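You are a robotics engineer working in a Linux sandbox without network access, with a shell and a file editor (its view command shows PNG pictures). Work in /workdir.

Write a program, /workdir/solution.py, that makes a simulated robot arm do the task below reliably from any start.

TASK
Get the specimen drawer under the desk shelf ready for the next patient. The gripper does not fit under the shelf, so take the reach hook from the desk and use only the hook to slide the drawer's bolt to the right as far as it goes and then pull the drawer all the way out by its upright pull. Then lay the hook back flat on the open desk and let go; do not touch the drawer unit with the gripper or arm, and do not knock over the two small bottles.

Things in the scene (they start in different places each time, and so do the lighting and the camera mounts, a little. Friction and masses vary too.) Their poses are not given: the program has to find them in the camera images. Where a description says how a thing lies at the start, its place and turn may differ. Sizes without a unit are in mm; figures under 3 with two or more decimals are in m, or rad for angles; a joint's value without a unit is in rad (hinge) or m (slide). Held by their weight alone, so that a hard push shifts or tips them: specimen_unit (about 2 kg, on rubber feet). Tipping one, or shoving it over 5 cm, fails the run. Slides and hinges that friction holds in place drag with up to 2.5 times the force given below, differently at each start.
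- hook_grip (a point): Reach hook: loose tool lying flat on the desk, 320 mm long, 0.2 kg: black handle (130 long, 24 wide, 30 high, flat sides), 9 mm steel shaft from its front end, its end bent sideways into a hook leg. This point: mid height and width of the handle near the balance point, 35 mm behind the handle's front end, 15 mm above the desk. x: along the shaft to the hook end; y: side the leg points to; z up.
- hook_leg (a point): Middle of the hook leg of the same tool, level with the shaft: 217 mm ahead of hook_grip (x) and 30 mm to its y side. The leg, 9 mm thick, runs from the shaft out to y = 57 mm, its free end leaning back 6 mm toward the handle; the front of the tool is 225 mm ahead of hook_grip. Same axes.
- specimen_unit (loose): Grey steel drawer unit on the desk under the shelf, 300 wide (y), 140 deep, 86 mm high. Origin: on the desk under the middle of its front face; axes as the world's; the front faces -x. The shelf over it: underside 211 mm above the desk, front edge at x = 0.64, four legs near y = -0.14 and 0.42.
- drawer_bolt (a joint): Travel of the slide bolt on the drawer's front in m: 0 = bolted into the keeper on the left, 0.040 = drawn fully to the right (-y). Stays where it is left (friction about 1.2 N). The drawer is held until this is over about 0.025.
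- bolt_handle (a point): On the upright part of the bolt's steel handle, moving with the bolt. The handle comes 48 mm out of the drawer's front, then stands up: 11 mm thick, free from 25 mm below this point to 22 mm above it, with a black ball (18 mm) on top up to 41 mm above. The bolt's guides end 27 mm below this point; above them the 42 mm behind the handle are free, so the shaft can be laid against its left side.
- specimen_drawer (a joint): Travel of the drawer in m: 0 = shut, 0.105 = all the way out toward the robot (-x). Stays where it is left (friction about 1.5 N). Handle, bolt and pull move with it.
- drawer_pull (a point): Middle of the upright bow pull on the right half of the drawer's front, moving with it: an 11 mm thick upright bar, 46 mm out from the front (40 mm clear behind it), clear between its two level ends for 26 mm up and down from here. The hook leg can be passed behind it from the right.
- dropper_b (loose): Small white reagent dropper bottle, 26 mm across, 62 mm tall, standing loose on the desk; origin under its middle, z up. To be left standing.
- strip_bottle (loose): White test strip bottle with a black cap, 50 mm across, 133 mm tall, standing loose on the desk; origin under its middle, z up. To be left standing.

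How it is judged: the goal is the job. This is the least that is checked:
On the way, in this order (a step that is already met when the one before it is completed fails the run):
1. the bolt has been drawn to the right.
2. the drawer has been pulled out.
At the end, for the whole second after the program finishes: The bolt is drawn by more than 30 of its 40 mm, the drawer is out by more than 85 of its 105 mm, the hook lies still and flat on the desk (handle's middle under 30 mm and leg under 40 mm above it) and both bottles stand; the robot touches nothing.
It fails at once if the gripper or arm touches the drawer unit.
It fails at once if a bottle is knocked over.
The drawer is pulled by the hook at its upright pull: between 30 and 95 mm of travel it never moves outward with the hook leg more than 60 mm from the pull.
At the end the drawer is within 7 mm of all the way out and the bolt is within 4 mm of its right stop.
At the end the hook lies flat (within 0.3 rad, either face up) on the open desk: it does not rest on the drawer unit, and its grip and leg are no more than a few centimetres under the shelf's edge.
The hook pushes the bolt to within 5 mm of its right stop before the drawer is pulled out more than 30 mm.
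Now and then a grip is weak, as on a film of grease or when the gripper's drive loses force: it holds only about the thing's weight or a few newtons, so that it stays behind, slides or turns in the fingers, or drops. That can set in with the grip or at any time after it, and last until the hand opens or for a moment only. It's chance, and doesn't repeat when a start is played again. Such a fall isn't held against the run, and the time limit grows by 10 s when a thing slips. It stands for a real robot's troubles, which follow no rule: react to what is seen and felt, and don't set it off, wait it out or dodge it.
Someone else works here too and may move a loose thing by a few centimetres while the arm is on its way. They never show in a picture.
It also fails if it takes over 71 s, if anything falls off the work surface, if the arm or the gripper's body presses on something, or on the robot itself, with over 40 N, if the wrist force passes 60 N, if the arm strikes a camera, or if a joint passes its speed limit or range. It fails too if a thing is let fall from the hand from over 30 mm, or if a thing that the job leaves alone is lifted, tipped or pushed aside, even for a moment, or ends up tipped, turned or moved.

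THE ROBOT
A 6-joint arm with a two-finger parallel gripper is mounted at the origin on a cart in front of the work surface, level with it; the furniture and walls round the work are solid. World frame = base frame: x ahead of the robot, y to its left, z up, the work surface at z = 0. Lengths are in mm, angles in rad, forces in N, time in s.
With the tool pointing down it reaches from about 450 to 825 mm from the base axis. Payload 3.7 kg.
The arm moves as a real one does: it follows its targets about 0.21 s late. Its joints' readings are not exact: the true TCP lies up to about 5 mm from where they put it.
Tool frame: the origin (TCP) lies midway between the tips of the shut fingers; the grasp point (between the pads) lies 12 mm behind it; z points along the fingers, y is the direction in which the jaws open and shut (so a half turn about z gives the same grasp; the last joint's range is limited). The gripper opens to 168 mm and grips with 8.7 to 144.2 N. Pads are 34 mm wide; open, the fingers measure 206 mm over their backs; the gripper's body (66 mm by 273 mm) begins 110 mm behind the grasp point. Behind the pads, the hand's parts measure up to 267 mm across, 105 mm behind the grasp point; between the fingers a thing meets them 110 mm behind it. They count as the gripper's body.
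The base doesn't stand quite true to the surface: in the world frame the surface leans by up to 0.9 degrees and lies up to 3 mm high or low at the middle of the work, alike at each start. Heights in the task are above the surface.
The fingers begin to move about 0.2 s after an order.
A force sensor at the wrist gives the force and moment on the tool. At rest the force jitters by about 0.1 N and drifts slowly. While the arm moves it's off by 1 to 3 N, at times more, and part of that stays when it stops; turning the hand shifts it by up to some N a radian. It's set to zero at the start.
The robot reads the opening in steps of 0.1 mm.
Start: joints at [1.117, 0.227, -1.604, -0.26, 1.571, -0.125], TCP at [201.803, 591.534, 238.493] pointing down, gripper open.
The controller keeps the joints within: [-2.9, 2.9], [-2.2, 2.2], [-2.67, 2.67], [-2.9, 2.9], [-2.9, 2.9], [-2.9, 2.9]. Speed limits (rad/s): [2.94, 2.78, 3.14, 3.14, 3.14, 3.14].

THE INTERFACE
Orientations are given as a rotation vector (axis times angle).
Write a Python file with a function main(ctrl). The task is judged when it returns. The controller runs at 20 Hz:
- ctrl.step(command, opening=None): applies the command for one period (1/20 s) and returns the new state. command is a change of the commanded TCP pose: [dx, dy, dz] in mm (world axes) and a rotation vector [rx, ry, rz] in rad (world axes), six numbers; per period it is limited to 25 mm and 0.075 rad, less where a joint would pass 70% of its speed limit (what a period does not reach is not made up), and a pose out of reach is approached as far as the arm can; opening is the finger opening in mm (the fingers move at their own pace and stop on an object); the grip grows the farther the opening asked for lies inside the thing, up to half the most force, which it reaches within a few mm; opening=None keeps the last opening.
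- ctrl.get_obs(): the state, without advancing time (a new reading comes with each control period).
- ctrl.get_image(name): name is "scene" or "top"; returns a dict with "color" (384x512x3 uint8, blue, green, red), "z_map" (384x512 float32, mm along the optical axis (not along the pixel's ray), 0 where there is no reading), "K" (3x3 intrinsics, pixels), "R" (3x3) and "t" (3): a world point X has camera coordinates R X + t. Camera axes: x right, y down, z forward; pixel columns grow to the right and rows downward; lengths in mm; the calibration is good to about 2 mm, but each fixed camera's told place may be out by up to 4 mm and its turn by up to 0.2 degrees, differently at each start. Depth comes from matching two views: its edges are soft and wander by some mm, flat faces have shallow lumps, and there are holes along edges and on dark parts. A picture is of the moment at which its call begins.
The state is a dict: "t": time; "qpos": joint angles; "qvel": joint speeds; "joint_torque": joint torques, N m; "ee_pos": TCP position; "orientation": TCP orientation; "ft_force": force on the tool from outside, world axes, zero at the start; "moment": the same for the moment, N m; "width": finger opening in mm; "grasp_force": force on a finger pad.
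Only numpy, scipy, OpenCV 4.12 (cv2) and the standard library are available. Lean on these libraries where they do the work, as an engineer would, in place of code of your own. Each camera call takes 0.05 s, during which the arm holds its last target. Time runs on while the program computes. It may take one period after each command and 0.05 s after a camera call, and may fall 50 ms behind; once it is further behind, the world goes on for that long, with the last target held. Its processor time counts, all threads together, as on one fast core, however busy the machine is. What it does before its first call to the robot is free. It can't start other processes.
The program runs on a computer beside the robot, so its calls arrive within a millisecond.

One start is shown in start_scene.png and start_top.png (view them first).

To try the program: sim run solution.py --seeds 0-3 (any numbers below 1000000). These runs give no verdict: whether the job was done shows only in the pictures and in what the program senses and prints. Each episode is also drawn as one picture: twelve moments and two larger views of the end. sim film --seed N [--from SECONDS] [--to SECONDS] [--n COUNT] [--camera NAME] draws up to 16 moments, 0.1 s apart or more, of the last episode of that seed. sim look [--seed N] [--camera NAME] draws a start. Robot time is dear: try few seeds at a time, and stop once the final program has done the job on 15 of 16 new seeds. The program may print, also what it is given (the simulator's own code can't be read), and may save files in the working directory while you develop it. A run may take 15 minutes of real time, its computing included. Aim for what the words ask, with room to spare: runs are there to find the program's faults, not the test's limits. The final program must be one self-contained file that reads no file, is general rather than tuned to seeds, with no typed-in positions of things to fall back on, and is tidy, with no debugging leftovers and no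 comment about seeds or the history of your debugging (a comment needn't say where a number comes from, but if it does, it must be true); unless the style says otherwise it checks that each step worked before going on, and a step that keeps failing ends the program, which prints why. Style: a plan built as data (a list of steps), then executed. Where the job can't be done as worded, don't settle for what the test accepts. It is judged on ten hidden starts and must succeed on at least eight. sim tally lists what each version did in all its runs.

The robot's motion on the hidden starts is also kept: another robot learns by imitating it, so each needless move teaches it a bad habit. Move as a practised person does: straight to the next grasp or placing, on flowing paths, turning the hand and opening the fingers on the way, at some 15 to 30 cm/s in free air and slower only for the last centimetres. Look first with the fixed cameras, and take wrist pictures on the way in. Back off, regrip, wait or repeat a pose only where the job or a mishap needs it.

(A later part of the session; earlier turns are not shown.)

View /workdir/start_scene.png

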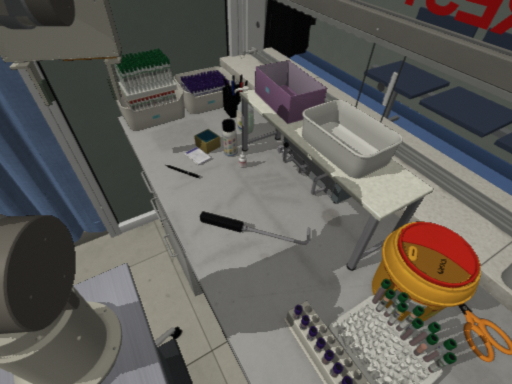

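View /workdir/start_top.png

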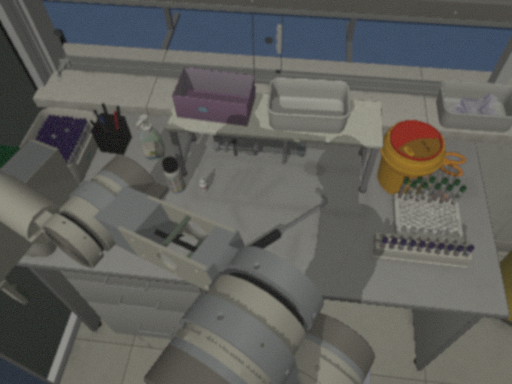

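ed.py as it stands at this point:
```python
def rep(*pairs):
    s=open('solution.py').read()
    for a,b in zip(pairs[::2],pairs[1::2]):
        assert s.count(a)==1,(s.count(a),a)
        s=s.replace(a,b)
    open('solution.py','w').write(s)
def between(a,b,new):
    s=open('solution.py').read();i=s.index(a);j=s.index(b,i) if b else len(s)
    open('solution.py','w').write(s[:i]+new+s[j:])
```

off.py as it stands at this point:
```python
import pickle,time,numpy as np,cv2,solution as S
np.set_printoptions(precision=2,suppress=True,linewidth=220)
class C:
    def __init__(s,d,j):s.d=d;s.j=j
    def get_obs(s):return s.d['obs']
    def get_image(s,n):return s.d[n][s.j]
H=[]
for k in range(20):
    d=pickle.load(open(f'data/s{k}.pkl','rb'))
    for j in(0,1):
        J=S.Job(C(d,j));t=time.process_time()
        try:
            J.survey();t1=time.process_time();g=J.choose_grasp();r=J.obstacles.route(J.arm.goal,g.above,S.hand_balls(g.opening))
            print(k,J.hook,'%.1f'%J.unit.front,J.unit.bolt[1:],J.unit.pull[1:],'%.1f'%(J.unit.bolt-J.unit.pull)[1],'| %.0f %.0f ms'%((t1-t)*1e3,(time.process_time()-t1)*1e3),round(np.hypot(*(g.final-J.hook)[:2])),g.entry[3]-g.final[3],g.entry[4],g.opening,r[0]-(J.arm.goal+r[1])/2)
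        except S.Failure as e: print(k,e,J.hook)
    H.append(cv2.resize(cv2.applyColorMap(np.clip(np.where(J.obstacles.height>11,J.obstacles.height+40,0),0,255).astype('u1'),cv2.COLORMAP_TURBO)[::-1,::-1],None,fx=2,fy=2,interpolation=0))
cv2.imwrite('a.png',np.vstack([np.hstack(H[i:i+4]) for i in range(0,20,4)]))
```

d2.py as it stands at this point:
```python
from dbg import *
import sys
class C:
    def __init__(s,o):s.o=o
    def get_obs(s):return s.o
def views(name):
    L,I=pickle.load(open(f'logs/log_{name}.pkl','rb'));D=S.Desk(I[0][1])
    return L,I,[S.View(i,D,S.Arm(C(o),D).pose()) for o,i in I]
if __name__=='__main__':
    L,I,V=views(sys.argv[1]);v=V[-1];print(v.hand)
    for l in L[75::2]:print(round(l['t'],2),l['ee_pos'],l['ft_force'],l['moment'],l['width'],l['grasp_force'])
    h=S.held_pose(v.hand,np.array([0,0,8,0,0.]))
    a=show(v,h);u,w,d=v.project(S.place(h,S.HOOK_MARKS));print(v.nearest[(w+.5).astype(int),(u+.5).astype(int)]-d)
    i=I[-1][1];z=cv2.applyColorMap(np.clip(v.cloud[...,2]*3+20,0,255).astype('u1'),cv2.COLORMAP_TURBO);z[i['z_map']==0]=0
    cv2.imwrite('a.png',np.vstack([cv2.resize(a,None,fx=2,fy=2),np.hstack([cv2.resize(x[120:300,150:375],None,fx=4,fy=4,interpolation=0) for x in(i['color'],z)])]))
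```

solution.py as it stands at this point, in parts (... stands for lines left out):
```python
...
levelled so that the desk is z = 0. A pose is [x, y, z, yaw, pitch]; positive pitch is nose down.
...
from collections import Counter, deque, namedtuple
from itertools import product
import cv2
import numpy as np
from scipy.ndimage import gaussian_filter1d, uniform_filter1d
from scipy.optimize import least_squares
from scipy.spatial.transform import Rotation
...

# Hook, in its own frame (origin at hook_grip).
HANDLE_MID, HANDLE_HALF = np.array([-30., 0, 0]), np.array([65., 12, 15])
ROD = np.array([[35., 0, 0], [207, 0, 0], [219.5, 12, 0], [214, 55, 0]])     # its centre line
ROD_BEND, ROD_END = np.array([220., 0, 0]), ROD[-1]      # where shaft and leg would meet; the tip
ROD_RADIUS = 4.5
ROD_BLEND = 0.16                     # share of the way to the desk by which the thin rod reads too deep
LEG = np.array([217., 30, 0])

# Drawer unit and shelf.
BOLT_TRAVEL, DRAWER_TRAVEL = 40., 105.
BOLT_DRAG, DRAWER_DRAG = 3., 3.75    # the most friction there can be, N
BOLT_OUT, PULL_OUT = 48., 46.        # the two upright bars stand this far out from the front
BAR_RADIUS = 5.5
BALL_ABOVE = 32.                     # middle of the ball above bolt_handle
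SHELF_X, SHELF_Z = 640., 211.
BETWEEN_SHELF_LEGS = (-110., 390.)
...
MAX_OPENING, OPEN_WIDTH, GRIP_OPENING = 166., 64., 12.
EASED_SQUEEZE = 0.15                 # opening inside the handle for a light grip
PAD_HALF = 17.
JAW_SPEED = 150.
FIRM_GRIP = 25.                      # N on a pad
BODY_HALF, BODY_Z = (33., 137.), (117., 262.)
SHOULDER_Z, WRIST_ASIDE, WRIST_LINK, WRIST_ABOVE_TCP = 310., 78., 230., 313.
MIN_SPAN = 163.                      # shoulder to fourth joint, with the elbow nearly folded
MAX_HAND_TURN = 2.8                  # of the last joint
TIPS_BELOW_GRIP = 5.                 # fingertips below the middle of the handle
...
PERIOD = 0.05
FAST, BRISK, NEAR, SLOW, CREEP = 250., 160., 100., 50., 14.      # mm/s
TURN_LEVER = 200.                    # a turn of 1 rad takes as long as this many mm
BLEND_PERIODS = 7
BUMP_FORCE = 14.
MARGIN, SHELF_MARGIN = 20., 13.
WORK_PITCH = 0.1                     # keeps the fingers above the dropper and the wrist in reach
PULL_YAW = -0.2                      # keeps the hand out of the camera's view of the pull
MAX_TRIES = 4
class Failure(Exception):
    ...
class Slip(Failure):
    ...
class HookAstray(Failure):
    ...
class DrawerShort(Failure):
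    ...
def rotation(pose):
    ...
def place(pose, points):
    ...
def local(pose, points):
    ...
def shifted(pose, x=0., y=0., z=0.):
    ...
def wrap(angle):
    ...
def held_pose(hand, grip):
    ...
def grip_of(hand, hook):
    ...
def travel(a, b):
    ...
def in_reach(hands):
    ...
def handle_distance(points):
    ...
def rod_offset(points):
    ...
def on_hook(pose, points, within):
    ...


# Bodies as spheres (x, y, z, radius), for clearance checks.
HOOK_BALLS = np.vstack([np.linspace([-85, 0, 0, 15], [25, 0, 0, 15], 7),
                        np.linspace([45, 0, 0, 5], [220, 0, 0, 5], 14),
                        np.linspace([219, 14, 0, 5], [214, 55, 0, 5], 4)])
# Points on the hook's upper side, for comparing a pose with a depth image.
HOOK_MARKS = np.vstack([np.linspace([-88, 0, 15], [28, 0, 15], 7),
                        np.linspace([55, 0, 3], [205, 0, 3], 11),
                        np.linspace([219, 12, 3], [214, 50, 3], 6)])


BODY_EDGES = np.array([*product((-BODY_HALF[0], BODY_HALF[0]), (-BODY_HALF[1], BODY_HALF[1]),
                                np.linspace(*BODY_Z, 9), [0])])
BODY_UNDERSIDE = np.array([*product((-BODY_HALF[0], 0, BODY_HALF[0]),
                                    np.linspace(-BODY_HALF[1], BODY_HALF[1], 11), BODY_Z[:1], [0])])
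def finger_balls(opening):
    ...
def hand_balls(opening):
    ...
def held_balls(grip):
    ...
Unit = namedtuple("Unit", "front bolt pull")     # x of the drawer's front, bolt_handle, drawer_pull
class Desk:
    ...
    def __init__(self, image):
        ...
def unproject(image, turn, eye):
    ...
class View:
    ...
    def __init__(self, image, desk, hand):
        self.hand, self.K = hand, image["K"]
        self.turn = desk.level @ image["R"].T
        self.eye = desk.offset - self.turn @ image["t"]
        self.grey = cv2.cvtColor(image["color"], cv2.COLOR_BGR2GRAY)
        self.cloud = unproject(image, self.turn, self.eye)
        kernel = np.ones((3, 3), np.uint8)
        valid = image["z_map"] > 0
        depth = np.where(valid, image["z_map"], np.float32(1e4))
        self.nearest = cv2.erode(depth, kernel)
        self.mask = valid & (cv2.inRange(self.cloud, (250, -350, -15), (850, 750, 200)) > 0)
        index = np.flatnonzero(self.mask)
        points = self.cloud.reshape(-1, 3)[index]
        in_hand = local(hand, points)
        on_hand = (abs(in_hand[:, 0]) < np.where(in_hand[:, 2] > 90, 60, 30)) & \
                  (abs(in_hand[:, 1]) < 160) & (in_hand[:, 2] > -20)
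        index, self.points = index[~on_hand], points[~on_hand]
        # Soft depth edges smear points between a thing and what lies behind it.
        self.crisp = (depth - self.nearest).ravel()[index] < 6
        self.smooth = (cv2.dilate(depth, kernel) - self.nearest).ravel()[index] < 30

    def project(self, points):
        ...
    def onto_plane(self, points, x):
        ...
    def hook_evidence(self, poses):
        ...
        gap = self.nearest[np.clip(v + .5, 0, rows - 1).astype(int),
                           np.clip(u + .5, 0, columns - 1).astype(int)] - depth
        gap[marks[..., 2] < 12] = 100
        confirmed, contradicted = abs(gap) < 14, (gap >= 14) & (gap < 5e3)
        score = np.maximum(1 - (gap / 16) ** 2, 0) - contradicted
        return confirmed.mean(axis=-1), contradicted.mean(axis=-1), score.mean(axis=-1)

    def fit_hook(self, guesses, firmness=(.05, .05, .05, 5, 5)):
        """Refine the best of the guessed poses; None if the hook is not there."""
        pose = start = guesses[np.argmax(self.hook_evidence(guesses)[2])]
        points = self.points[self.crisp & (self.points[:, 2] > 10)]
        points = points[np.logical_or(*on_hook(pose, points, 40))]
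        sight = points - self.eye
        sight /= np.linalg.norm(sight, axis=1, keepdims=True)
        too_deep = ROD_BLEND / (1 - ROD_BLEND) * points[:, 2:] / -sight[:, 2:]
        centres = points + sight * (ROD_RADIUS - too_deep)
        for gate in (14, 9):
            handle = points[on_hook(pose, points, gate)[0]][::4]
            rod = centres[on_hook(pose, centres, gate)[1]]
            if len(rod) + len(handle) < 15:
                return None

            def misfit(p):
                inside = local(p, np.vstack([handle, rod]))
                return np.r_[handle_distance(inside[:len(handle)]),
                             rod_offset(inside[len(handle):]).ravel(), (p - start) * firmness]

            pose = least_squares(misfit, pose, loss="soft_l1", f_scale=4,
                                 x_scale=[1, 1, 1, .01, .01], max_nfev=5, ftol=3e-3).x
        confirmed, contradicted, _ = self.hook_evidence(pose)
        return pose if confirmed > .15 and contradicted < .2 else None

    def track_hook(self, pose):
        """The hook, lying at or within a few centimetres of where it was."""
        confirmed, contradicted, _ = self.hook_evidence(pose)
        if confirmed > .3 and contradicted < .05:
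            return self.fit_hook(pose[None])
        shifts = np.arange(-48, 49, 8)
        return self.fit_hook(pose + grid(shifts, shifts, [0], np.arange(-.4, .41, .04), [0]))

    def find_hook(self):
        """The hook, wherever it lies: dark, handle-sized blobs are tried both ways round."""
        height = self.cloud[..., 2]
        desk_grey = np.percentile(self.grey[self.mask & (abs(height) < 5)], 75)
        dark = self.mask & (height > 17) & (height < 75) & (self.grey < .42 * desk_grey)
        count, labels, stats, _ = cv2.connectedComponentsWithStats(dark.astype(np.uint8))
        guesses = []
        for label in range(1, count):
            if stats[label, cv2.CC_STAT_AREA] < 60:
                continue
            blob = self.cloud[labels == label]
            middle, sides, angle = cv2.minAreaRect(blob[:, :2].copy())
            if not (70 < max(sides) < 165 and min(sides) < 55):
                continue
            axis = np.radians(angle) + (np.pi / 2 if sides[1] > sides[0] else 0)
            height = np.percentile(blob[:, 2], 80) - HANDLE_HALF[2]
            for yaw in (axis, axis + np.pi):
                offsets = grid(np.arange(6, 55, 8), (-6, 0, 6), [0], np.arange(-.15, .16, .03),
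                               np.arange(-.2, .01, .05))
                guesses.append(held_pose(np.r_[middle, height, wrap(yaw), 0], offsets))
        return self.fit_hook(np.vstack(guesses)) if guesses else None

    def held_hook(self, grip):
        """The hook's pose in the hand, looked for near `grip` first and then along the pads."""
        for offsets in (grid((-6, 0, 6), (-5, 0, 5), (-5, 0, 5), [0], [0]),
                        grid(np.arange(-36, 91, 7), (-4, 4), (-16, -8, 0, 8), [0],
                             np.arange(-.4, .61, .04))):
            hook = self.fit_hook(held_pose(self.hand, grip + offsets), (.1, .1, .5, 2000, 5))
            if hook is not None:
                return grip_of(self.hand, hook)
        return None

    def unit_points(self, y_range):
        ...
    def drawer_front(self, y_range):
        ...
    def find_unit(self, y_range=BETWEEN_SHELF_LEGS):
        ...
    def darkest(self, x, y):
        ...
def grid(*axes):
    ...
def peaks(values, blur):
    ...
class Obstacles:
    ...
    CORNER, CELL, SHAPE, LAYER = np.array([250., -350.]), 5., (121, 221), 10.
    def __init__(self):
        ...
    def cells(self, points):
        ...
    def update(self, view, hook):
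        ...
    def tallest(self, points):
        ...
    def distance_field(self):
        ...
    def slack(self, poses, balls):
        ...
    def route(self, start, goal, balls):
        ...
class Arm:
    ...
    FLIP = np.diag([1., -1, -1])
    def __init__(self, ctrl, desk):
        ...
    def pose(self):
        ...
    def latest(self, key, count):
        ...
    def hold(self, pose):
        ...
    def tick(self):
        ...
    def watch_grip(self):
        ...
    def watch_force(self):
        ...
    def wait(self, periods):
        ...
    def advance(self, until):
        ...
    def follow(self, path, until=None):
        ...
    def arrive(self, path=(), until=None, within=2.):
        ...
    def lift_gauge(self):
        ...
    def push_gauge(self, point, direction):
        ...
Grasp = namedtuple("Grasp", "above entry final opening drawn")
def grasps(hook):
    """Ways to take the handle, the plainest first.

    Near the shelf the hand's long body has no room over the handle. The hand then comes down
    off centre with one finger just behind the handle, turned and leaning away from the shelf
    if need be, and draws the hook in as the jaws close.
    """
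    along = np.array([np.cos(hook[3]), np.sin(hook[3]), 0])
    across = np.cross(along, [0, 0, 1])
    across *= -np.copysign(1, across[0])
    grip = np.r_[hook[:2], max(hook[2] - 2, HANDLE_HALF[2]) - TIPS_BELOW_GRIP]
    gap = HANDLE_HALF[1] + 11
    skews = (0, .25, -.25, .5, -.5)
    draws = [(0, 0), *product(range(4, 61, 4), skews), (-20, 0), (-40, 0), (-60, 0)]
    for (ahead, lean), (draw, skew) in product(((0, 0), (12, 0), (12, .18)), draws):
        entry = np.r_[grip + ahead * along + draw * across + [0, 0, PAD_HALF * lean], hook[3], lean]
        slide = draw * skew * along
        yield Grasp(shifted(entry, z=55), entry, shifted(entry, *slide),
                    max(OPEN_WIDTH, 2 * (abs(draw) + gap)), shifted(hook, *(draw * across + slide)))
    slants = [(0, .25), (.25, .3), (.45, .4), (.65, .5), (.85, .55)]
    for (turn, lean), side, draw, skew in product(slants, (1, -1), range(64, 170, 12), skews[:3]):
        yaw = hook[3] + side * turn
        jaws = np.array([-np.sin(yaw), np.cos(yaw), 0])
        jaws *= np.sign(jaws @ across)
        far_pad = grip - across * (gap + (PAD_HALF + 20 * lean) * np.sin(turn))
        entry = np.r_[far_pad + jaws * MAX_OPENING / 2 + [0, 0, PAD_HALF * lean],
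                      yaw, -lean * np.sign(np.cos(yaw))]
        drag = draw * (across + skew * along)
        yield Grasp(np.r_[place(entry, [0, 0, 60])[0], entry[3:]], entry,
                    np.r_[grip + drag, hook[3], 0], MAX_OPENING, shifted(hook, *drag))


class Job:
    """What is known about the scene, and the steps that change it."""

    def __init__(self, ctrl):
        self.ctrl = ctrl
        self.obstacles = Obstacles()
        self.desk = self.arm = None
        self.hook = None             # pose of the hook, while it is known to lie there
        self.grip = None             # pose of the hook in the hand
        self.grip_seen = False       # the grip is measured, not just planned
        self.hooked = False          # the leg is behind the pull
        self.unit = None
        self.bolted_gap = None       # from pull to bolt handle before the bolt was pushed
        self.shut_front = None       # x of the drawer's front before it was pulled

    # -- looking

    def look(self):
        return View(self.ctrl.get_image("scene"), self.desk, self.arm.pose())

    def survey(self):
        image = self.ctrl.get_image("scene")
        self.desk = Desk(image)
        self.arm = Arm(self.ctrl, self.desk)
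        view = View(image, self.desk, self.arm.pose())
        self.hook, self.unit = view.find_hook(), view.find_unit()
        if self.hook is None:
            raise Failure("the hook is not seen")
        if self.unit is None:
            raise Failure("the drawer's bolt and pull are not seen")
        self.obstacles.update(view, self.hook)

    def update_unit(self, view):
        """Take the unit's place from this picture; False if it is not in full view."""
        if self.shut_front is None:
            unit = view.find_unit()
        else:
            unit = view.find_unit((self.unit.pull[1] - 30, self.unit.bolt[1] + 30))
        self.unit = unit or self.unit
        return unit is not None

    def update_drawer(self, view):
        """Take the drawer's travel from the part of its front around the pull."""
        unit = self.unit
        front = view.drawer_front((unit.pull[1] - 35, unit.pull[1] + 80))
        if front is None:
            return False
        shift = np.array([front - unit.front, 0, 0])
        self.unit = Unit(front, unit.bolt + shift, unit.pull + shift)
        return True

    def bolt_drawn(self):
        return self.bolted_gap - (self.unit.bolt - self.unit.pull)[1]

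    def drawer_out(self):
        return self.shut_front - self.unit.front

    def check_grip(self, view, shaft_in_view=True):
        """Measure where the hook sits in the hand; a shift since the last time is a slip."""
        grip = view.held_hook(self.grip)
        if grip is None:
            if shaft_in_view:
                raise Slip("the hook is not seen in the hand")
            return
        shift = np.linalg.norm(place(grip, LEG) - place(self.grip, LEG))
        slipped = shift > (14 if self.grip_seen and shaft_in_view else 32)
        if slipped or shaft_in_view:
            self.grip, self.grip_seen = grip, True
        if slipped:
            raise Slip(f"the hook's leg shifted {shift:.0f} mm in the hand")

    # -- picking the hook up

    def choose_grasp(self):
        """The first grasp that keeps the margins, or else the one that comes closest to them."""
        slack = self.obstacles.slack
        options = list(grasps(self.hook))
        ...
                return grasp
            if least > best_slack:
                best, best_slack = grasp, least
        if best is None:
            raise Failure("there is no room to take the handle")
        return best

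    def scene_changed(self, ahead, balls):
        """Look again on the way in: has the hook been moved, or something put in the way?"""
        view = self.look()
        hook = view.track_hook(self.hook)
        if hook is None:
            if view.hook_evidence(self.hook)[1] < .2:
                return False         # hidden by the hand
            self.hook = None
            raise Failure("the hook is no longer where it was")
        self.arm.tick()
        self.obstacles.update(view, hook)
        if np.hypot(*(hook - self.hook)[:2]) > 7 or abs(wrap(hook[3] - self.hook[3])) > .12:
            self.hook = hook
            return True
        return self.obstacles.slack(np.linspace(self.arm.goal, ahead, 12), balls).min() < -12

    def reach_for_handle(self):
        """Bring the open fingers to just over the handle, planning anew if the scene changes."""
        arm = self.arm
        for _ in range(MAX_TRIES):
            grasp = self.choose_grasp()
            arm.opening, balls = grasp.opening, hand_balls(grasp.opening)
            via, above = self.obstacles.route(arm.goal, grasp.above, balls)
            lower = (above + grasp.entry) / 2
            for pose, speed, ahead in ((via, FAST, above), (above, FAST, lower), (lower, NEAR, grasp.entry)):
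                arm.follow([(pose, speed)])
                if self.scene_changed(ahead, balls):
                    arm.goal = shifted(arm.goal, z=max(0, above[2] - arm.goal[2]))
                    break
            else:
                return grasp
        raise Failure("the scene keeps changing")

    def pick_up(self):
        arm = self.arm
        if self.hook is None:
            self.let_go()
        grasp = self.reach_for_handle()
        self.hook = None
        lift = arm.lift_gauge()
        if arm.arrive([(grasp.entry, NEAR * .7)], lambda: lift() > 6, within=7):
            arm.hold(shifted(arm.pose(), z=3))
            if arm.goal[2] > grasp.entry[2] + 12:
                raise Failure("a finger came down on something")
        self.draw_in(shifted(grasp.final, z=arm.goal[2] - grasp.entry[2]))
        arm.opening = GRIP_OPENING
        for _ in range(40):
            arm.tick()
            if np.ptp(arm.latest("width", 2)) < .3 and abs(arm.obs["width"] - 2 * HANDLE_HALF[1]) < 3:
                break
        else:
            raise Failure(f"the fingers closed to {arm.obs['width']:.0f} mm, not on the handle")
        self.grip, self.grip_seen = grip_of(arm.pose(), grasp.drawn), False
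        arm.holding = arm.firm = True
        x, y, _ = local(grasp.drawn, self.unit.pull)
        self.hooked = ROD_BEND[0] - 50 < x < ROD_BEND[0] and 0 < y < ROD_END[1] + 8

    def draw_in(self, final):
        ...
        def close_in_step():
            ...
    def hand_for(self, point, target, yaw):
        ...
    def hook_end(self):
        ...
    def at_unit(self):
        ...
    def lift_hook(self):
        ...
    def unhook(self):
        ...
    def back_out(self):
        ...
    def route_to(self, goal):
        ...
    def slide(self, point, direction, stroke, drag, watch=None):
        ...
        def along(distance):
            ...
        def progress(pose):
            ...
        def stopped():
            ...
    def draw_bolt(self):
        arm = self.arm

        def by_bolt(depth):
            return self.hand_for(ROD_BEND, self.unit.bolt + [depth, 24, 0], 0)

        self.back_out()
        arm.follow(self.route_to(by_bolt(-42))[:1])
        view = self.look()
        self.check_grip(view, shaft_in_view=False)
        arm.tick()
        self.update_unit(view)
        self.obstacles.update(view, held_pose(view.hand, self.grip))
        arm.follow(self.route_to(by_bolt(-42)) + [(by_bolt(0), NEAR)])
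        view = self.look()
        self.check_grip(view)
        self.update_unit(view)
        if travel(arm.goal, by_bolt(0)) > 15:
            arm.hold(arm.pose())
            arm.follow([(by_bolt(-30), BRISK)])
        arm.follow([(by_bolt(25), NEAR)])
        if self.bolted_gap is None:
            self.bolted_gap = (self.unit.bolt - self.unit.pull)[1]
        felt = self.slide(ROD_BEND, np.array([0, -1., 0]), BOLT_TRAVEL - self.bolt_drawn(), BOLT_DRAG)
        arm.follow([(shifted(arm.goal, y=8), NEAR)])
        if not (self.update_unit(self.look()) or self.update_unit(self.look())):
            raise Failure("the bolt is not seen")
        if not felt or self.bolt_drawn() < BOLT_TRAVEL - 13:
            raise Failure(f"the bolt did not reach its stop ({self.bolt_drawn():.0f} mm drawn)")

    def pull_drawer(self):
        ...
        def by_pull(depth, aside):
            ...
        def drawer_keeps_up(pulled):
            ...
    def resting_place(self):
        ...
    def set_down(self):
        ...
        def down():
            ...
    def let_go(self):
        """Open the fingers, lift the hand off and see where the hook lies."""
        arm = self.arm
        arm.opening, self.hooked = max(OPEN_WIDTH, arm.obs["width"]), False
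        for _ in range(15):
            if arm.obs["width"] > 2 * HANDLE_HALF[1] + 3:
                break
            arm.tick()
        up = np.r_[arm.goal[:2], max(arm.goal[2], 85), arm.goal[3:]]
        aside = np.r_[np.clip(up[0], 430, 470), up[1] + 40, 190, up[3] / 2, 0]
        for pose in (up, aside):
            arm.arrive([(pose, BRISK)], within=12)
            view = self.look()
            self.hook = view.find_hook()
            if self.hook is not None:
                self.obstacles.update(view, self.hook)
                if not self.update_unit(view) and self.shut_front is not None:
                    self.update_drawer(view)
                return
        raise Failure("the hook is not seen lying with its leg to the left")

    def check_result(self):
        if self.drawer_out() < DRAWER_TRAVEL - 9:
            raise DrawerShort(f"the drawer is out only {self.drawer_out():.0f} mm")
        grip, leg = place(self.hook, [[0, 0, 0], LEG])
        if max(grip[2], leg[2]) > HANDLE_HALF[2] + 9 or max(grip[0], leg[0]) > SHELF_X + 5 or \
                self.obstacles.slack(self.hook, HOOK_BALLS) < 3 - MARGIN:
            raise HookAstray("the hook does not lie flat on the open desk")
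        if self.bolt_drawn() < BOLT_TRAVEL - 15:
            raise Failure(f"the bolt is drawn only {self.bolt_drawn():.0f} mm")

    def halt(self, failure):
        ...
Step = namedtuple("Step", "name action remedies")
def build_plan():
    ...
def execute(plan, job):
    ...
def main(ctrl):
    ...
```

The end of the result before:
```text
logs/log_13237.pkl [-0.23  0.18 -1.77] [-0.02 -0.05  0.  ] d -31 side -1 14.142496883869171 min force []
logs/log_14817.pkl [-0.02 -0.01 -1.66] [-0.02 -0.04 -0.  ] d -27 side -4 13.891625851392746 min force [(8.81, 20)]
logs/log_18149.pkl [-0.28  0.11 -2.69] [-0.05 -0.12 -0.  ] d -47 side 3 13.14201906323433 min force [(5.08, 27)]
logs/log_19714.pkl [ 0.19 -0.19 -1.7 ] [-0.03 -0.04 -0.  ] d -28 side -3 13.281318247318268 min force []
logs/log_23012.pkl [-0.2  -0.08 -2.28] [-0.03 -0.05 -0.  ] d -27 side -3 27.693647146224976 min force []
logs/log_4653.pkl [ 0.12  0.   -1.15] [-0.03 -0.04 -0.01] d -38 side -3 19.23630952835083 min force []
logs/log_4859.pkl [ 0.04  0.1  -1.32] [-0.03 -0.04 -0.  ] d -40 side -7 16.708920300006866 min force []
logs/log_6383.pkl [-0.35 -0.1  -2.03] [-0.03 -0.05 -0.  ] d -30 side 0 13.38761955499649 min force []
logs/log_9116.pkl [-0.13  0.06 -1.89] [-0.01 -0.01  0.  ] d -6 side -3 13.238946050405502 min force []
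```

```bash
cd /workdir; python3 - <<'E'
from ed import *
rep("LEG = np.array([217., 30, 0])\n","LEG = np.array([217., 30, 0])\nBALANCE = -20.                       # x of the centre of mass, measured with the wrist sensor\n",
"HOOK_MARKS = np.vstack([np.linspace([-88, 0, 15], [28, 0, 15], 7),","HOOK_MARKS = np.vstack([np.linspace([-92, -9, 15], [30, -9, 15], 6),\n                        np.linspace([-92, 9, 15], [30, 9, 15], 6),",
"""        index, self.points = index[~on_hand], points[~on_hand]
""","""        hidden = np.zeros(depth.shape, np.uint8)
        hidden.ravel()[index[on_hand]] = 1
        index, self.points = index[~on_hand], points[~on_hand]
""","""self.nearest).ravel()[index] < 30
""","""self.nearest).ravel()[index] < 30
        self.nearest[cv2.dilate(hidden, kernel) > 0] = 0
""",
'''    def fit_hook(self, guesses, firmness=(.05, .05, .05, 5, 5)):
        """Refine the best of the guessed poses; None if the hook is not there."""
        pose = start = guesses[np.argmax(self.hook_evidence(guesses)[2])]
''','''    def fit_hook(self, guesses, least_seen, expected=None, firmness=(.05, .05, .05, 20, 20)):
        """Refine the best of the guessed poses; None if too little of the hook is seen there."""
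        score = self.hook_evidence(guesses)[2]
        if expected is not None:
            score -= travel(guesses, expected) / 1000
        pose = start = guesses[np.argmax(score)]
''','confirmed > .15 and','confirmed > least_seen and',
"return self.fit_hook(np.vstack(guesses)) if","return self.fit_hook(np.vstack(guesses), .55) if",
"hook = self.fit_hook(held_pose(self.hand, grip + offsets), (.1, .1, .5, 2000, 5))","hook = self.fit_hook(held_pose(self.hand, grip + offsets), .15, held_pose(self.hand, grip),\n                                 (.1, .1, .5, 2000, 20))",
"grid((-6, 0, 6), (-5, 0, 5), (-5, 0, 5), [0], [0])","grid(np.arange(-18, 19, 6), (-5, 0, 5), (-5, 0, 5), [0], np.arange(-.12, .13, .03))",
"np.arange(-36, 91, 7)","np.arange(-56, 91, 7)")
between('    def track_hook','    def find_hook','''    def track_hook(self, pose, least_seen):
        """The hook, lying at or within a few centimetres of where it was."""
        shifts = np.arange(-49, 50, 7)
        return self.fit_hook(pose + grid(shifts, shifts, [0], np.arange(-.3, .31, .05), [0]), least_seen, pose)

''')
between('    def scene_changed','    def reach_for_handle','''    def scene_changed(self, ahead, balls):
        """Look again on the way in: has the hook been moved, or something put in the way?"""
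        view = self.look()
        hook = view.track_hook(self.hook, .2)
        _, contradicted, score = view.hook_evidence(self.hook)
        if hook is None:
            if contradicted > .2:
                raise Failure("the hook is no longer where it was")
            return False             # hidden by the hand
        self.arm.tick()
        self.obstacles.update(view, hook)
        if travel(hook, self.hook) > 7 and view.hook_evidence(hook)[2] > score + .12:
            self.hook = hook
            return True
        return self.obstacles.slack(np.linspace(self.arm.goal, ahead, 12), balls).min() < -12

''')
rep('''                arm.follow([(pose, speed)])
                if self.scene_changed(ahead, balls):''','''                worth_a_look = travel(arm.goal, pose) > 20
                arm.follow([(pose, speed)])
                if worth_a_look and self.scene_changed(ahead, balls):''',
'''        if self.hook is None:
            self.let_go()
        grasp = self.reach_for_handle()
        self.hook = None
''','''        if not self.hook_seen:
            self.let_go()
        self.hook_seen = False
        grasp = self.reach_for_handle()
''','''        self.hook = None             # pose of the hook, while it is known to lie there
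''','''        self.hook = None             # pose in which the hook last lay
        self.hook_seen = False       # and it has not been reached for since it was seen there
''','''            raise Failure("the drawer's bolt and pull are not seen")
''','''            raise Failure("the drawer's bolt and pull are not seen")
        self.hook_seen = True
''')
between('        up = np.r_[arm.goal','    def check_result','''        if self.grip is not None:
            x, y, _, yaw, _ = held_pose(arm.pose(), self.grip)
            self.hook, self.grip = np.array([x, y, HANDLE_HALF[2], yaw, 0]), None
        up = np.r_[arm.goal[:2], max(arm.goal[2], 80), arm.goal[3:]]
        arm.arrive([(up, BRISK)], within=12)
        view = self.look()
        hook = view.track_hook(self.hook, .45)
        if hook is None:
            arm.arrive([(np.r_[np.clip(up[0], 430, 470), up[1] + 40, 190, up[3] / 2, 0], FAST)], within=12)
            view = self.look()
            hook = view.find_hook()
        if hook is None:
            raise Failure("the hook is not seen lying with its leg to the left")
        self.hook, self.hook_seen = hook, True
        self.obstacles.update(view, hook)
        if not self.update_unit(view) and self.shut_front is not None:
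            self.update_drawer(view)

''')
between('    def check_grip','    # -- picking','''    def check_grip(self):
        """Measure where the hook sits in the hand; a shift since the last time is a slip."""
        for _ in range(3):
            view = self.look()
            grip = view.held_hook(self.grip)
            if grip is not None:
                break
            self.arm.wait(2)
        else:
            raise Slip("the hook is not seen in the hand")
        shift = np.linalg.norm(place(grip, LEG) - place(self.grip, LEG))
        allowed = 14 if self.grip_seen else 35
        self.grip, self.grip_seen = grip, True
        if shift > allowed:
            raise Slip(f"the hook's leg shifted {shift:.0f} mm in the hand")
        return view

    def glance_at_grip(self):
        """A rough check of the grip, for when the hand may hide all but the handle's tail."""
        view = self.look()
        grip = view.held_hook(self.grip)
        if grip is not None and np.linalg.norm(place(grip, LEG) - place(self.grip, LEG)) > 40:
            self.grip = grip
            raise Slip("the hook turned or slid in the hand")
        return view

''')
rep('''        view = self.look()
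        self.check_grip(view, shaft_in_view=False)
''','''        view = self.glance_at_grip()
''','''[(by_bolt(0), NEAR)])
        view = self.look()
        self.check_grip(view)
        self.update_unit(view)
        if travel(arm.goal, by_bolt(0)) > 15:''','''[(by_bolt(6), NEAR)])
        self.update_unit(self.check_grip())
        if travel(arm.goal, by_bolt(6)) > 18:''','''            view = self.look()
            self.check_grip(view)
            self.update_unit(view)
''','''            self.update_unit(self.check_grip())
''',
"grip = np.r_[hook[:2], max(hook[2] - 2, HANDLE_HALF[2]) - TIPS_BELOW_GRIP]","grip = place(hook, [BALANCE, 0, 0])[0]\n    grip[2] = max(grip[2] - 2, HANDLE_HALF[2]) - TIPS_BELOW_GRIP",
'''    draws = [(0, 0), *product(range(4, 61, 4), skews), (-20, 0), (-40, 0), (-60, 0)]
    for (ahead, lean), (draw, skew) in product(((0, 0), (12, 0), (12, .18)), draws):
''','''    draws = [(0, 0), *product(range(5, 61, 5), skews), (-20, 0), (-40, 0), (-60, 0)]
    holds = [*product(((0, 0), (9, 0), (9, .12), (9, .24)), draws), *product(((30, 0), (30, .2)), draws[:1])]
    for (ahead, lean), (draw, skew) in holds:
''',"    if need be, and draws the hook in as the jaws close.","    if need be, and draws the hook in as the jaws close. The pad must cover the balance point\n    for that, or the hook swings round it.")
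E
OMP_NUM_THREADS=1 python3 off.py | sed 's/\] [0-9.]* \[.*|/] /'| awk 'NR%2 || /room|seen/'
cat > t2.py <<'E'
from d2 import *
import glob,time
for f in sorted(glob.glob('logs/*')):
    n=f[9:-4];L,I,V=views(n);h=V[0].find_hook();print(n,h);g=np.array([0,0,5,0,0.]);was=False
    for (o,i),v in list(zip(I,V))[1:]:
        t=time.process_time()
        if o['grasp_force']>3:
            r=v.held_hook(g);was=True;last=v.hand
            print('  %.2f held'%o['t'],r,'yaw %.2f'%v.hand[3],None if r is None else np.array(v.hook_evidence(S.held_pose(v.hand,r))),'%.0f'%((time.process_time()-t)*1e3))
        else:
            if was:h=np.r_[v.hand[:2],15,v.hand[3],0];was=False
            r=v.track_hook(h,.2);e=np.array(v.hook_evidence(h))
            if r is None:print('  %.2f'%o['t'],None,e);continue
            e2=np.array(v.hook_evidence(r));mv=S.travel(r,h)>7 and e2[2]>e[2]+.12
            print('  %.2f'%o['t'],r,e,e2,'MOVED'*int(mv),'%.0f'%((time.process_time()-t)*1e3))
            if mv:h=r
E
OMP_NUM_THREADS=1 python3 t2.py
```

```text
0 [491.63 102.2   15.75   1.06   0.01]  177 47 ms 20 0.0 0.0 64.0 [0. 0. 0. 0. 0.]
1 [440.04  39.42  14.25   1.18   0.  ]  92 44 ms 20 0.0 0.0 64.0 [0. 0. 0. 0. 0.]
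2 [461.96  56.87  15.17   0.84   0.  ]  98 40 ms 20 0.0 0.0 64.0 [0. 0. 0. 0. 0.]
3 [424.79  38.36  13.88   0.37   0.  ]  102 46 ms 20 0.0 0.0 64.0 [0. 0. 0. 0. 0.]
4 [519.18  30.49  15.52   2.13   0.01]  128 47 ms 49 0.0 0.0 136.0 [0. 0. 0. 0. 0.]
5 [514.99 105.1   13.51   2.17  -0.01]  96 47 ms 45 0.0 0.0 126.0 [0. 0. 0. 0. 0.]
6 [551.74  15.55  14.38   1.65   0.  ]  138 73 ms 79 0.25 0.3 166.0 [0. 0. 0. 0. 0.]
7 [539.01  80.22  13.84   2.16   0.  ]  114 63 ms 51 0.0 0.12 146.0 [0. 0. 0. 0. 0.]
8 [507.7   36.4   15.15   1.12  -0.  ]  151 56 ms 25 0.0 0.0 76.0 [0. 0. 0. 0. 0.]
9 [505.06  74.31  15.48   1.66   0.01]  93 52 ms 28 0.0 0.0 86.0 [0. 0. 0. 0. 0.]
10 [541.6  -30.4   14.7    1.39  -0.01]  104 47 ms 59 0.0 0.0 156.0 [0. 0. 0. 0. 0.]
11 there is no room to take the handle [531.11 -89.27  14.38   1.96   0.  ]
11 there is no room to take the handle [531.13 -89.21  14.25   1.95  -0.01]
12 [434.69  45.31  14.48   0.71  -0.  ]  155 48 ms 20 0.0 0.0 64.0 [0. 0. 0. 0. 0.]
13 [425.68  32.45  14.86   0.91   0.  ]  96 42 ms 20 0.0 0.0 64.0 [0. 0. 0. 0. 0.]
14 [535.61  99.09  14.63   2.15   0.01]  118 56 ms 61 0.0 0.0 166.0 [0. 0. 0. 0. 0.]
15 [600.06 129.97  14.83  -1.88   0.  ]  111 65 ms 161 -0.6500000000000001 0.5 166.0 [-80.   0.   0.   0.   0.]
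16 [520.85  58.49  14.73   1.97   0.01]  96 58 ms 49 0.0 0.0 136.0 [0. 0. 0. 0. 0.]
17 [441.91 124.69  14.38   1.7    0.  ]  112 60 ms 20 0.0 0.0 64.0 [0. 0. 0. 0. 0.]
18 [451.9    9.07  14.77   1.24   0.  ]  156 51 ms 20 0.0 0.0 64.0 [0. 0. 0. 0. 0.]
19 [473.61 -15.44  14.33   1.63   0.  ]  108 50 ms 20 0.0 0.0 64.0 [0. 0. 0. 0. 0.]
13237 [520.85  58.49  14.73   1.97   0.01]
  1.42 [521.14  56.74  14.52   1.97   0.01] [0.97 0.03 0.85] [1.   0.   0.91]  29
  2.82 [528.13  74.78  14.2    1.97   0.01] [0.59 0.14 0.22] [0.66 0.03 0.58] MOVED 26
  2.92 [528.46  73.8   13.62   1.96   0.  ] [0.59 0.   0.54] [0.59 0.   0.54]  24
  3.02 [529.2   73.76  14.2    1.97  -0.  ] [0.55 0.   0.51] [0.55 0.   0.49]  24
  3.37 [528.16  70.64  14.28   2.02   0.01] [0.48 0.   0.42] [0.52 0.   0.49]  22
  6.22 held [-5.45 -3.67  5.    0.   -0.03] yaw 1.44 [0.17 0.07 0.07] 12
  7.62 held [-3.9  -0.93  2.57  0.   -0.01] yaw 0.05 [0.41 0.07 0.32] 14
  10.12 held [ 3.06 -2.88  1.54  0.    0.02] yaw 0.00 [0.21 0.07 0.11] 13
  11.57 held [-5.07 -0.95  3.87  0.   -0.02] yaw -0.19 [0.24 0.07 0.15] 13
  13.42 held [-9.15 -0.71  5.22  0.   -0.02] yaw -0.20 [0.31 0.03 0.21] 13
  13.87 held [-9.73 -0.79  4.55  0.   -0.02] yaw -0.20 [0.31 0.14 0.15] 15
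  15.17 held [-10.73  -0.31   5.     0.    -0.02] yaw -0.20 [0.34 0.1  0.21] 15
  18.12 [404.3  -10.08  14.67  -0.44   0.  ] [0.72 0.   0.67] [0.69 0.03 0.61]  26
  19.27 [402.27  -9.82  14.09  -0.43   0.  ] [0.86 0.14 0.67] [0.93 0.07 0.79]  30
14817 [551.74  15.55  14.38   1.65   0.  ]
  1.51 [551.54  17.15  14.29   1.65   0.  ] [1.   0.   0.91] [1.  0.  0.9]  33
  2.96 [551.03  15.51  14.22   1.65   0.  ] [0.97 0.03 0.86] [0.97 0.03 0.87]  22
  3.31 [552.05  16.    13.58   1.66  -0.  ] [0.62 0.03 0.54] [0.59 0.07 0.48]  35
  6.96 held [-21.1    1.22   2.18   0.     0.03] yaw 0.75 [0.21 0.07 0.12] 22
  7.86 held None yaw 0.03 None 60
  7.96 held [-29.09   0.76   3.35   0.    -0.02] yaw 0.01 [0.41 0.14 0.24] 12
  10.76 None [0.31 0.03 0.25]
  11.91 [406.88 174.01  14.52   0.37  -0.  ] [0.69 0.31 0.34] [1.   0.   0.92] MOVED 26
  12.21 [404.61 174.06  14.68   0.37  -0.  ] [0.93 0.07 0.79] [0.93 0.07 0.78]  31
  12.56 [407.47 174.07  14.05   0.37  -0.  ] [0.93 0.03 0.8 ] [0.97 0.03 0.82]  28
  12.91 [406.13 173.39  13.53   0.36  -0.  ] [0.34 0.03 0.29] [0.38 0.03 0.32]  24
  14.66 held [-0.04  0.51  3.77  0.    0.01] yaw 0.36 [0.21 0.   0.2 ] 15
  15.41 held [-2.69  1.81  2.81  0.   -0.01] yaw 0.03 [0.38 0.17 0.19] 14
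  17.66 held [ 3.02  1.73  5.72  0.   -0.05] yaw 0.00 [0.31 0.03 0.24] 14
  19.11 held [-6.05  1.17  4.17  0.   -0.02] yaw -0.19 [0.45 0.03 0.36] 11
  21.01 held [-4.97  1.79  3.9   0.   -0.01] yaw -0.20 [0.31 0.1  0.18] 14
  21.46 held [-4.19 -0.15  4.73  0.   -0.02] yaw -0.20 [0.48 0.03 0.37] 16
  22.71 held [-3.92  0.07  3.37  0.   -0.02] yaw -0.20 [0.45 0.03 0.38] 15
  25.56 [404.72  26.38  14.22  -0.44   0.  ] [0.69 0.03 0.61] [0.69 0.03 0.57]  26
  26.71 [405.57  26.11  15.03  -0.44   0.  ] [0.97 0.03 0.86] [0.93 0.07 0.79]  28
18149 [514.99 105.1   13.51   2.17  -0.01]
  1.38 [514.95 104.02  13.99   2.17  -0.01] [1.  0.  0.9] [1.   0.   0.91]  24
  2.73 [515.48 104.14  14.27   2.16  -0.01] [0.69 0.03 0.6 ] [0.72 0.03 0.64]  22
  3.08 [515.27 104.82  14.71   2.17  -0.  ] [0.59 0.03 0.51] [0.55 0.07 0.42]  24
  5.63 held None yaw 1.56 None 40
  7.18 held [-0.7  -0.44  0.14  0.   -0.09] yaw 0.05 [0.41 0.07 0.28] 11
  9.68 held [ 12.13 -14.41   3.23   0.    -0.14] yaw 0.00 [0.41 0.14 0.22] 13
  11.13 held [-3.52  0.44  2.16  0.   -0.12] yaw -0.19 [0.41 0.03 0.34] 18
  13.03 held [-2.08  1.47  1.84  0.   -0.11] yaw -0.20 [0.34 0.07 0.24] 16
  13.48 held [-3.81 -0.46  1.51  0.   -0.1 ] yaw -0.20 [0.34 0.1  0.23] 16
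  14.78 held [-1.63 -0.15  2.25  0.   -0.1 ] yaw -0.20 [0.45 0.   0.41] 21
  17.48 [401.36 -12.49  13.76  -0.43  -0.  ] [0.59 0.1  0.47] [0.66 0.03 0.58]  24
19714 [425.68  32.45  14.86   0.91   0.  ]
  1.38 [427.3   32.41  15.05   0.92  -0.  ] [1.   0.   0.92] [1.   0.   0.92]  30
  2.73 [427.7   31.99  15.35   0.91  -0.  ] [0.83 0.   0.75] [0.79 0.03 0.69]  35
  3.08 [423.6   36.12  14.98   0.93   0.  ] [0.38 0.   0.37] [0.52 0.03 0.41]  28
  5.18 held None yaw 0.72 None 46
  6.28 held [0.35 0.74 2.31 0.   0.01] yaw 0.04 [0.55 0.03 0.44] 12
  8.43 held [ 6.76 -1.83  2.3   0.   -0.02] yaw 0.00 [0.34 0.03 0.28] 14
  9.88 held [-3.12 -0.    1.59  0.   -0.02] yaw -0.19 [0.52 0.07 0.39] 12
  11.73 held [-4.77 -0.3   2.17  0.   -0.02] yaw -0.20 [0.45 0.03 0.34] 19
  12.18 held [-4.22 -0.51  2.44  0.   -0.02] yaw -0.20 [0.41 0.07 0.29] 21
  13.53 held [-4.53 -0.93  3.36  0.   -0.01] yaw -0.20 [0.38 0.14 0.21] 13
  16.58 [402.37  61.67  14.58  -0.43   0.  ] [0.72 0.   0.67] [0.76 0.   0.68]  27
  17.73 [402.64  61.87  14.35  -0.44  -0.  ] [0.86 0.1  0.7 ] [1.   0.   0.92]  30
23012 [440.04  39.42  14.25   1.18   0.  ]
  1.39 [440.02  38.57  14.66   1.17   0.  ] [0.97 0.03 0.84] [0.9  0.1  0.74]  23
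  2.74 [437.79  39.65  13.93   1.15   0.  ] [0.55 0.07 0.43] [0.66 0.03 0.55]  22
  3.09 [436.83  39.65  14.33   1.16  -0.  ] [0.66 0.   0.55] [0.66 0.   0.59]  23
  5.24 held [-0.23  5.26  1.8   0.    0.02] yaw 0.92 [0.17 0.1  0.06] 13
  6.44 held [-5.83 -3.25  2.64  0.    0.  ] yaw 0.03 [0.62 0.07 0.5 ] 14
  8.74 held [ 5.67 -3.94  2.22  0.    0.  ] yaw 0.00 [0.31 0.1  0.17] 14
  10.24 held [-5.23 -2.86  2.71  0.   -0.01] yaw -0.19 [0.52 0.07 0.38] 14
  12.09 held [-4.28 -3.25  3.43  0.   -0.01] yaw -0.20 [0.41 0.03 0.34] 11
  12.54 held [-4.61 -2.97  3.93  0.   -0.02] yaw -0.20 [0.48 0.03 0.4 ] 11
  13.79 held [-1.13 -3.82  3.58  0.   -0.02] yaw -0.20 [0.52 0.03 0.44] 14
  16.69 [398.28  61.16  13.91  -0.43  -0.  ] [0.69 0.03 0.62] [0.69 0.03 0.61]  25
4653 [491.63 102.2   15.75   1.06   0.01]
  1.31 [493.24 100.33  15.48   1.07   0.01] [1.   0.   0.88] [0.97 0.03 0.86]  30
  2.56 [495.19 101.4   16.14   1.09   0.01] [0.79 0.1  0.62] [0.72 0.1  0.58]  32
  2.91 [494.79  99.31  16.12   1.1   -0.01] [0.55 0.   0.45] [0.41 0.07 0.33]  28
  4.91 held None yaw 0.92 None 52
  5.91 held [-0.12  0.94  4.02  0.   -0.01] yaw 0.04 [0.38 0.17 0.14] 14
  8.31 held [ 2.5   0.37  5.99  0.   -0.02] yaw 0.00 [0.31 0.07 0.2 ] 17
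  9.76 held [-3.07  2.06  4.11  0.   -0.01] yaw -0.19 [0.38 0.1  0.26] 15
  11.61 held [-4.1   1.76  5.59  0.   -0.02] yaw -0.20 [0.28 0.14 0.13] 18
  12.06 held [-4.82  1.86  4.7   0.   -0.01] yaw -0.20 [0.34 0.   0.33] 18
  13.36 held [-4.64  1.46  3.97  0.   -0.01] yaw -0.20 [0.41 0.07 0.3 ] 15
  16.31 [408.93  -8.14  14.41  -0.55   0.  ] [0.66 0.   0.62] [0.69 0.   0.64]  32
  17.51 [408.56  -6.22  14.33  -0.56  -0.  ] [0.9  0.07 0.74] [0.97 0.03 0.85]  36
4859 [461.96  56.87  15.17   0.84   0.  ]
  1.39 [464.49  55.83  15.46   0.86   0.01] [0.86 0.14 0.66] [0.9  0.1  0.74]  31
  2.74 [453.76  80.53  14.33   0.86   0.  ] [ 0.28  0.52 -0.32] [0.62 0.07 0.52] MOVED 27
  2.89 [457.05  76.57  13.68   0.76   0.  ] [0.38 0.   0.36] [0.41 0.03 0.32]  31
  3.04 [453.04  80.95  13.82   0.84   0.01] [0.48 0.   0.43] [0.48 0.   0.41]  28
  3.14 [453.23  80.07  13.84   0.86  -0.01] [0.55 0.   0.49] [0.55 0.   0.51]  37
  3.24 [454.03  80.82  14.2    0.86   0.01] [0.59 0.   0.56] [0.55 0.03 0.5 ]  29
  3.59 [452.78  80.39  14.06   0.84   0.01] [0.59 0.   0.56] [0.62 0.   0.54]  44
  5.49 held [-2.58  1.52  5.63  0.   -0.02] yaw 0.76 [0.21 0.03 0.15] 13
  6.44 held [-6.22  0.05  3.38  0.   -0.01] yaw 0.04 [0.45 0.07 0.34] 16
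  8.74 held [ 3.81 -0.39  4.08  0.   -0.04] yaw 0.00 [0.34 0.03 0.25] 15
  10.19 held [-7.98  0.47  4.31  0.   -0.01] yaw -0.19 [0.45 0.07 0.34] 13
  12.09 held [-8.19  0.68  3.51  0.   -0.02] yaw -0.20 [0.41 0.03 0.32] 18
  12.54 held [-7.71  0.83  3.69  0.   -0.01] yaw -0.20 [0.34 0.1  0.22] 15
  13.89 held [-3.6   0.78  5.1   0.   -0.02] yaw -0.20 [0.48 0.03 0.42] 16
  16.74 [401.59  -2.83  14.11  -0.44  -0.  ] [0.69 0.   0.64] [0.69 0.   0.64]  26
  17.89 [401.22  -2.73  14.79  -0.43  -0.  ] [0.93 0.07 0.77] [0.93 0.07 0.79]  27
6383 [519.18  30.49  15.52   2.13   0.01]
  1.50 [520.14  28.62  14.82   2.12   0.  ] [1.   0.   0.91] [0.97 0.03 0.85]  29
  2.95 [517.79  33.2   14.69   2.13   0.02] [0.62 0.03 0.57] [0.66 0.   0.59]  34
  3.30 [519.67  30.53  15.18   2.14   0.  ] [0.62 0.   0.56] [0.62 0.   0.58]  27
  6.00 held [-1.53  3.36  7.07  0.   -0.03] yaw 1.51 [0.17 0.07 0.1 ] 14
  7.45 held [-5.48  1.5   3.42  0.    0.  ] yaw 0.05 [0.48 0.07 0.34] 23
  9.75 held [-1.5  -0.52  2.69  0.   -0.01] yaw 0.00 [0.21 0.03 0.14] 18
  11.20 held [-9.05  1.09  4.76  0.   -0.01] yaw -0.19 [0.38 0.03 0.31] 18
  13.10 held [-14.18   1.22   4.32   0.    -0.01] yaw -0.20 [0.41 0.07 0.28] 17
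  13.55 held [-15.55   0.64   5.46   0.    -0.01] yaw -0.20 [0.48 0.07 0.34] 18
  14.85 held [-8.9   1.35  5.99  0.   -0.01] yaw -0.20 [0.41 0.07 0.32] 16
  17.70 [393.52 -10.74  13.7   -0.43  -0.01] [0.62 0.07 0.5 ] [0.69 0.   0.62] MOVED 32
9116 [424.79  38.36  13.88   0.37   0.  ]
  1.39 [424.21  38.73  14.85   0.37   0.01] [1.   0.   0.93] [0.97 0.03 0.82]  35
  2.74 [440.45  28.23  14.41   0.37   0.  ] [ 0.41  0.59 -0.22] [1.  0.  0.9] MOVED 32
  2.84 [441.27  27.19  14.16   0.38   0.  ] [1.  0.  0.9] [1.   0.   0.93]  40
  2.94 [439.86  28.01  14.31   0.37   0.  ] [0.93 0.   0.84] [0.93 0.   0.85]  33
  3.29 [440.42  28.74  14.47   0.37  -0.  ] [0.31 0.   0.28] [0.28 0.   0.25]  29
  3.39 [437.97  35.69  15.84   0.5   -0.03] [0.28 0.03 0.23] [0.21 0.1  0.1 ]  31
  3.44 [442.83  23.16  15.21   0.28  -0.01] [0.21 0.07 0.14] [0.24 0.03 0.19]  28
  3.74 [439.08  30.68  15.09   0.43  -0.02] [0.24 0.   0.23] [0.28 0.03 0.23]  33
  3.94 [442.4   28.27  13.15   0.36   0.02] [0.21 0.   0.19] [0.21 0.   0.2 ]  25
  4.09 None [0.28 0.   0.26]
  4.39 [441.64  33.03  14.88   0.44  -0.  ] [0.31 0.   0.28] [0.31 0.   0.28]  27
  6.44 held [16.33  4.78  5.01  0.   -0.01] yaw 0.02 [0.45 0.07 0.34] 16
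  7.49 held None yaw 0.00 None 56
  10.29 held [21.13  3.42  4.43  0.   -0.03] yaw 0.00 [0.34 0.03 0.28] 20
  11.74 held [13.58  3.31  4.11  0.   -0.01] yaw -0.19 [0.52 0.03 0.43] 16
  13.59 held [15.15  2.72  3.05  0.   -0.02] yaw -0.20 [0.41 0.03 0.33] 14
  14.04 held [12.65  3.76  3.91  0.   -0.02] yaw -0.20 [0.48 0.03 0.42] 14
  15.34 held [13.79  3.12  4.47  0.   -0.01] yaw -0.20 [0.48 0.07 0.36] 16
  18.34 [407.    74.98  14.18  -0.54  -0.  ] [0.59 0.14 0.4 ] [0.72 0.   0.66] MOVED 35
  19.54 [407.13  75.72  14.56  -0.55   0.  ] [1.   0.   0.94] [1.   0.   0.93]  35
```

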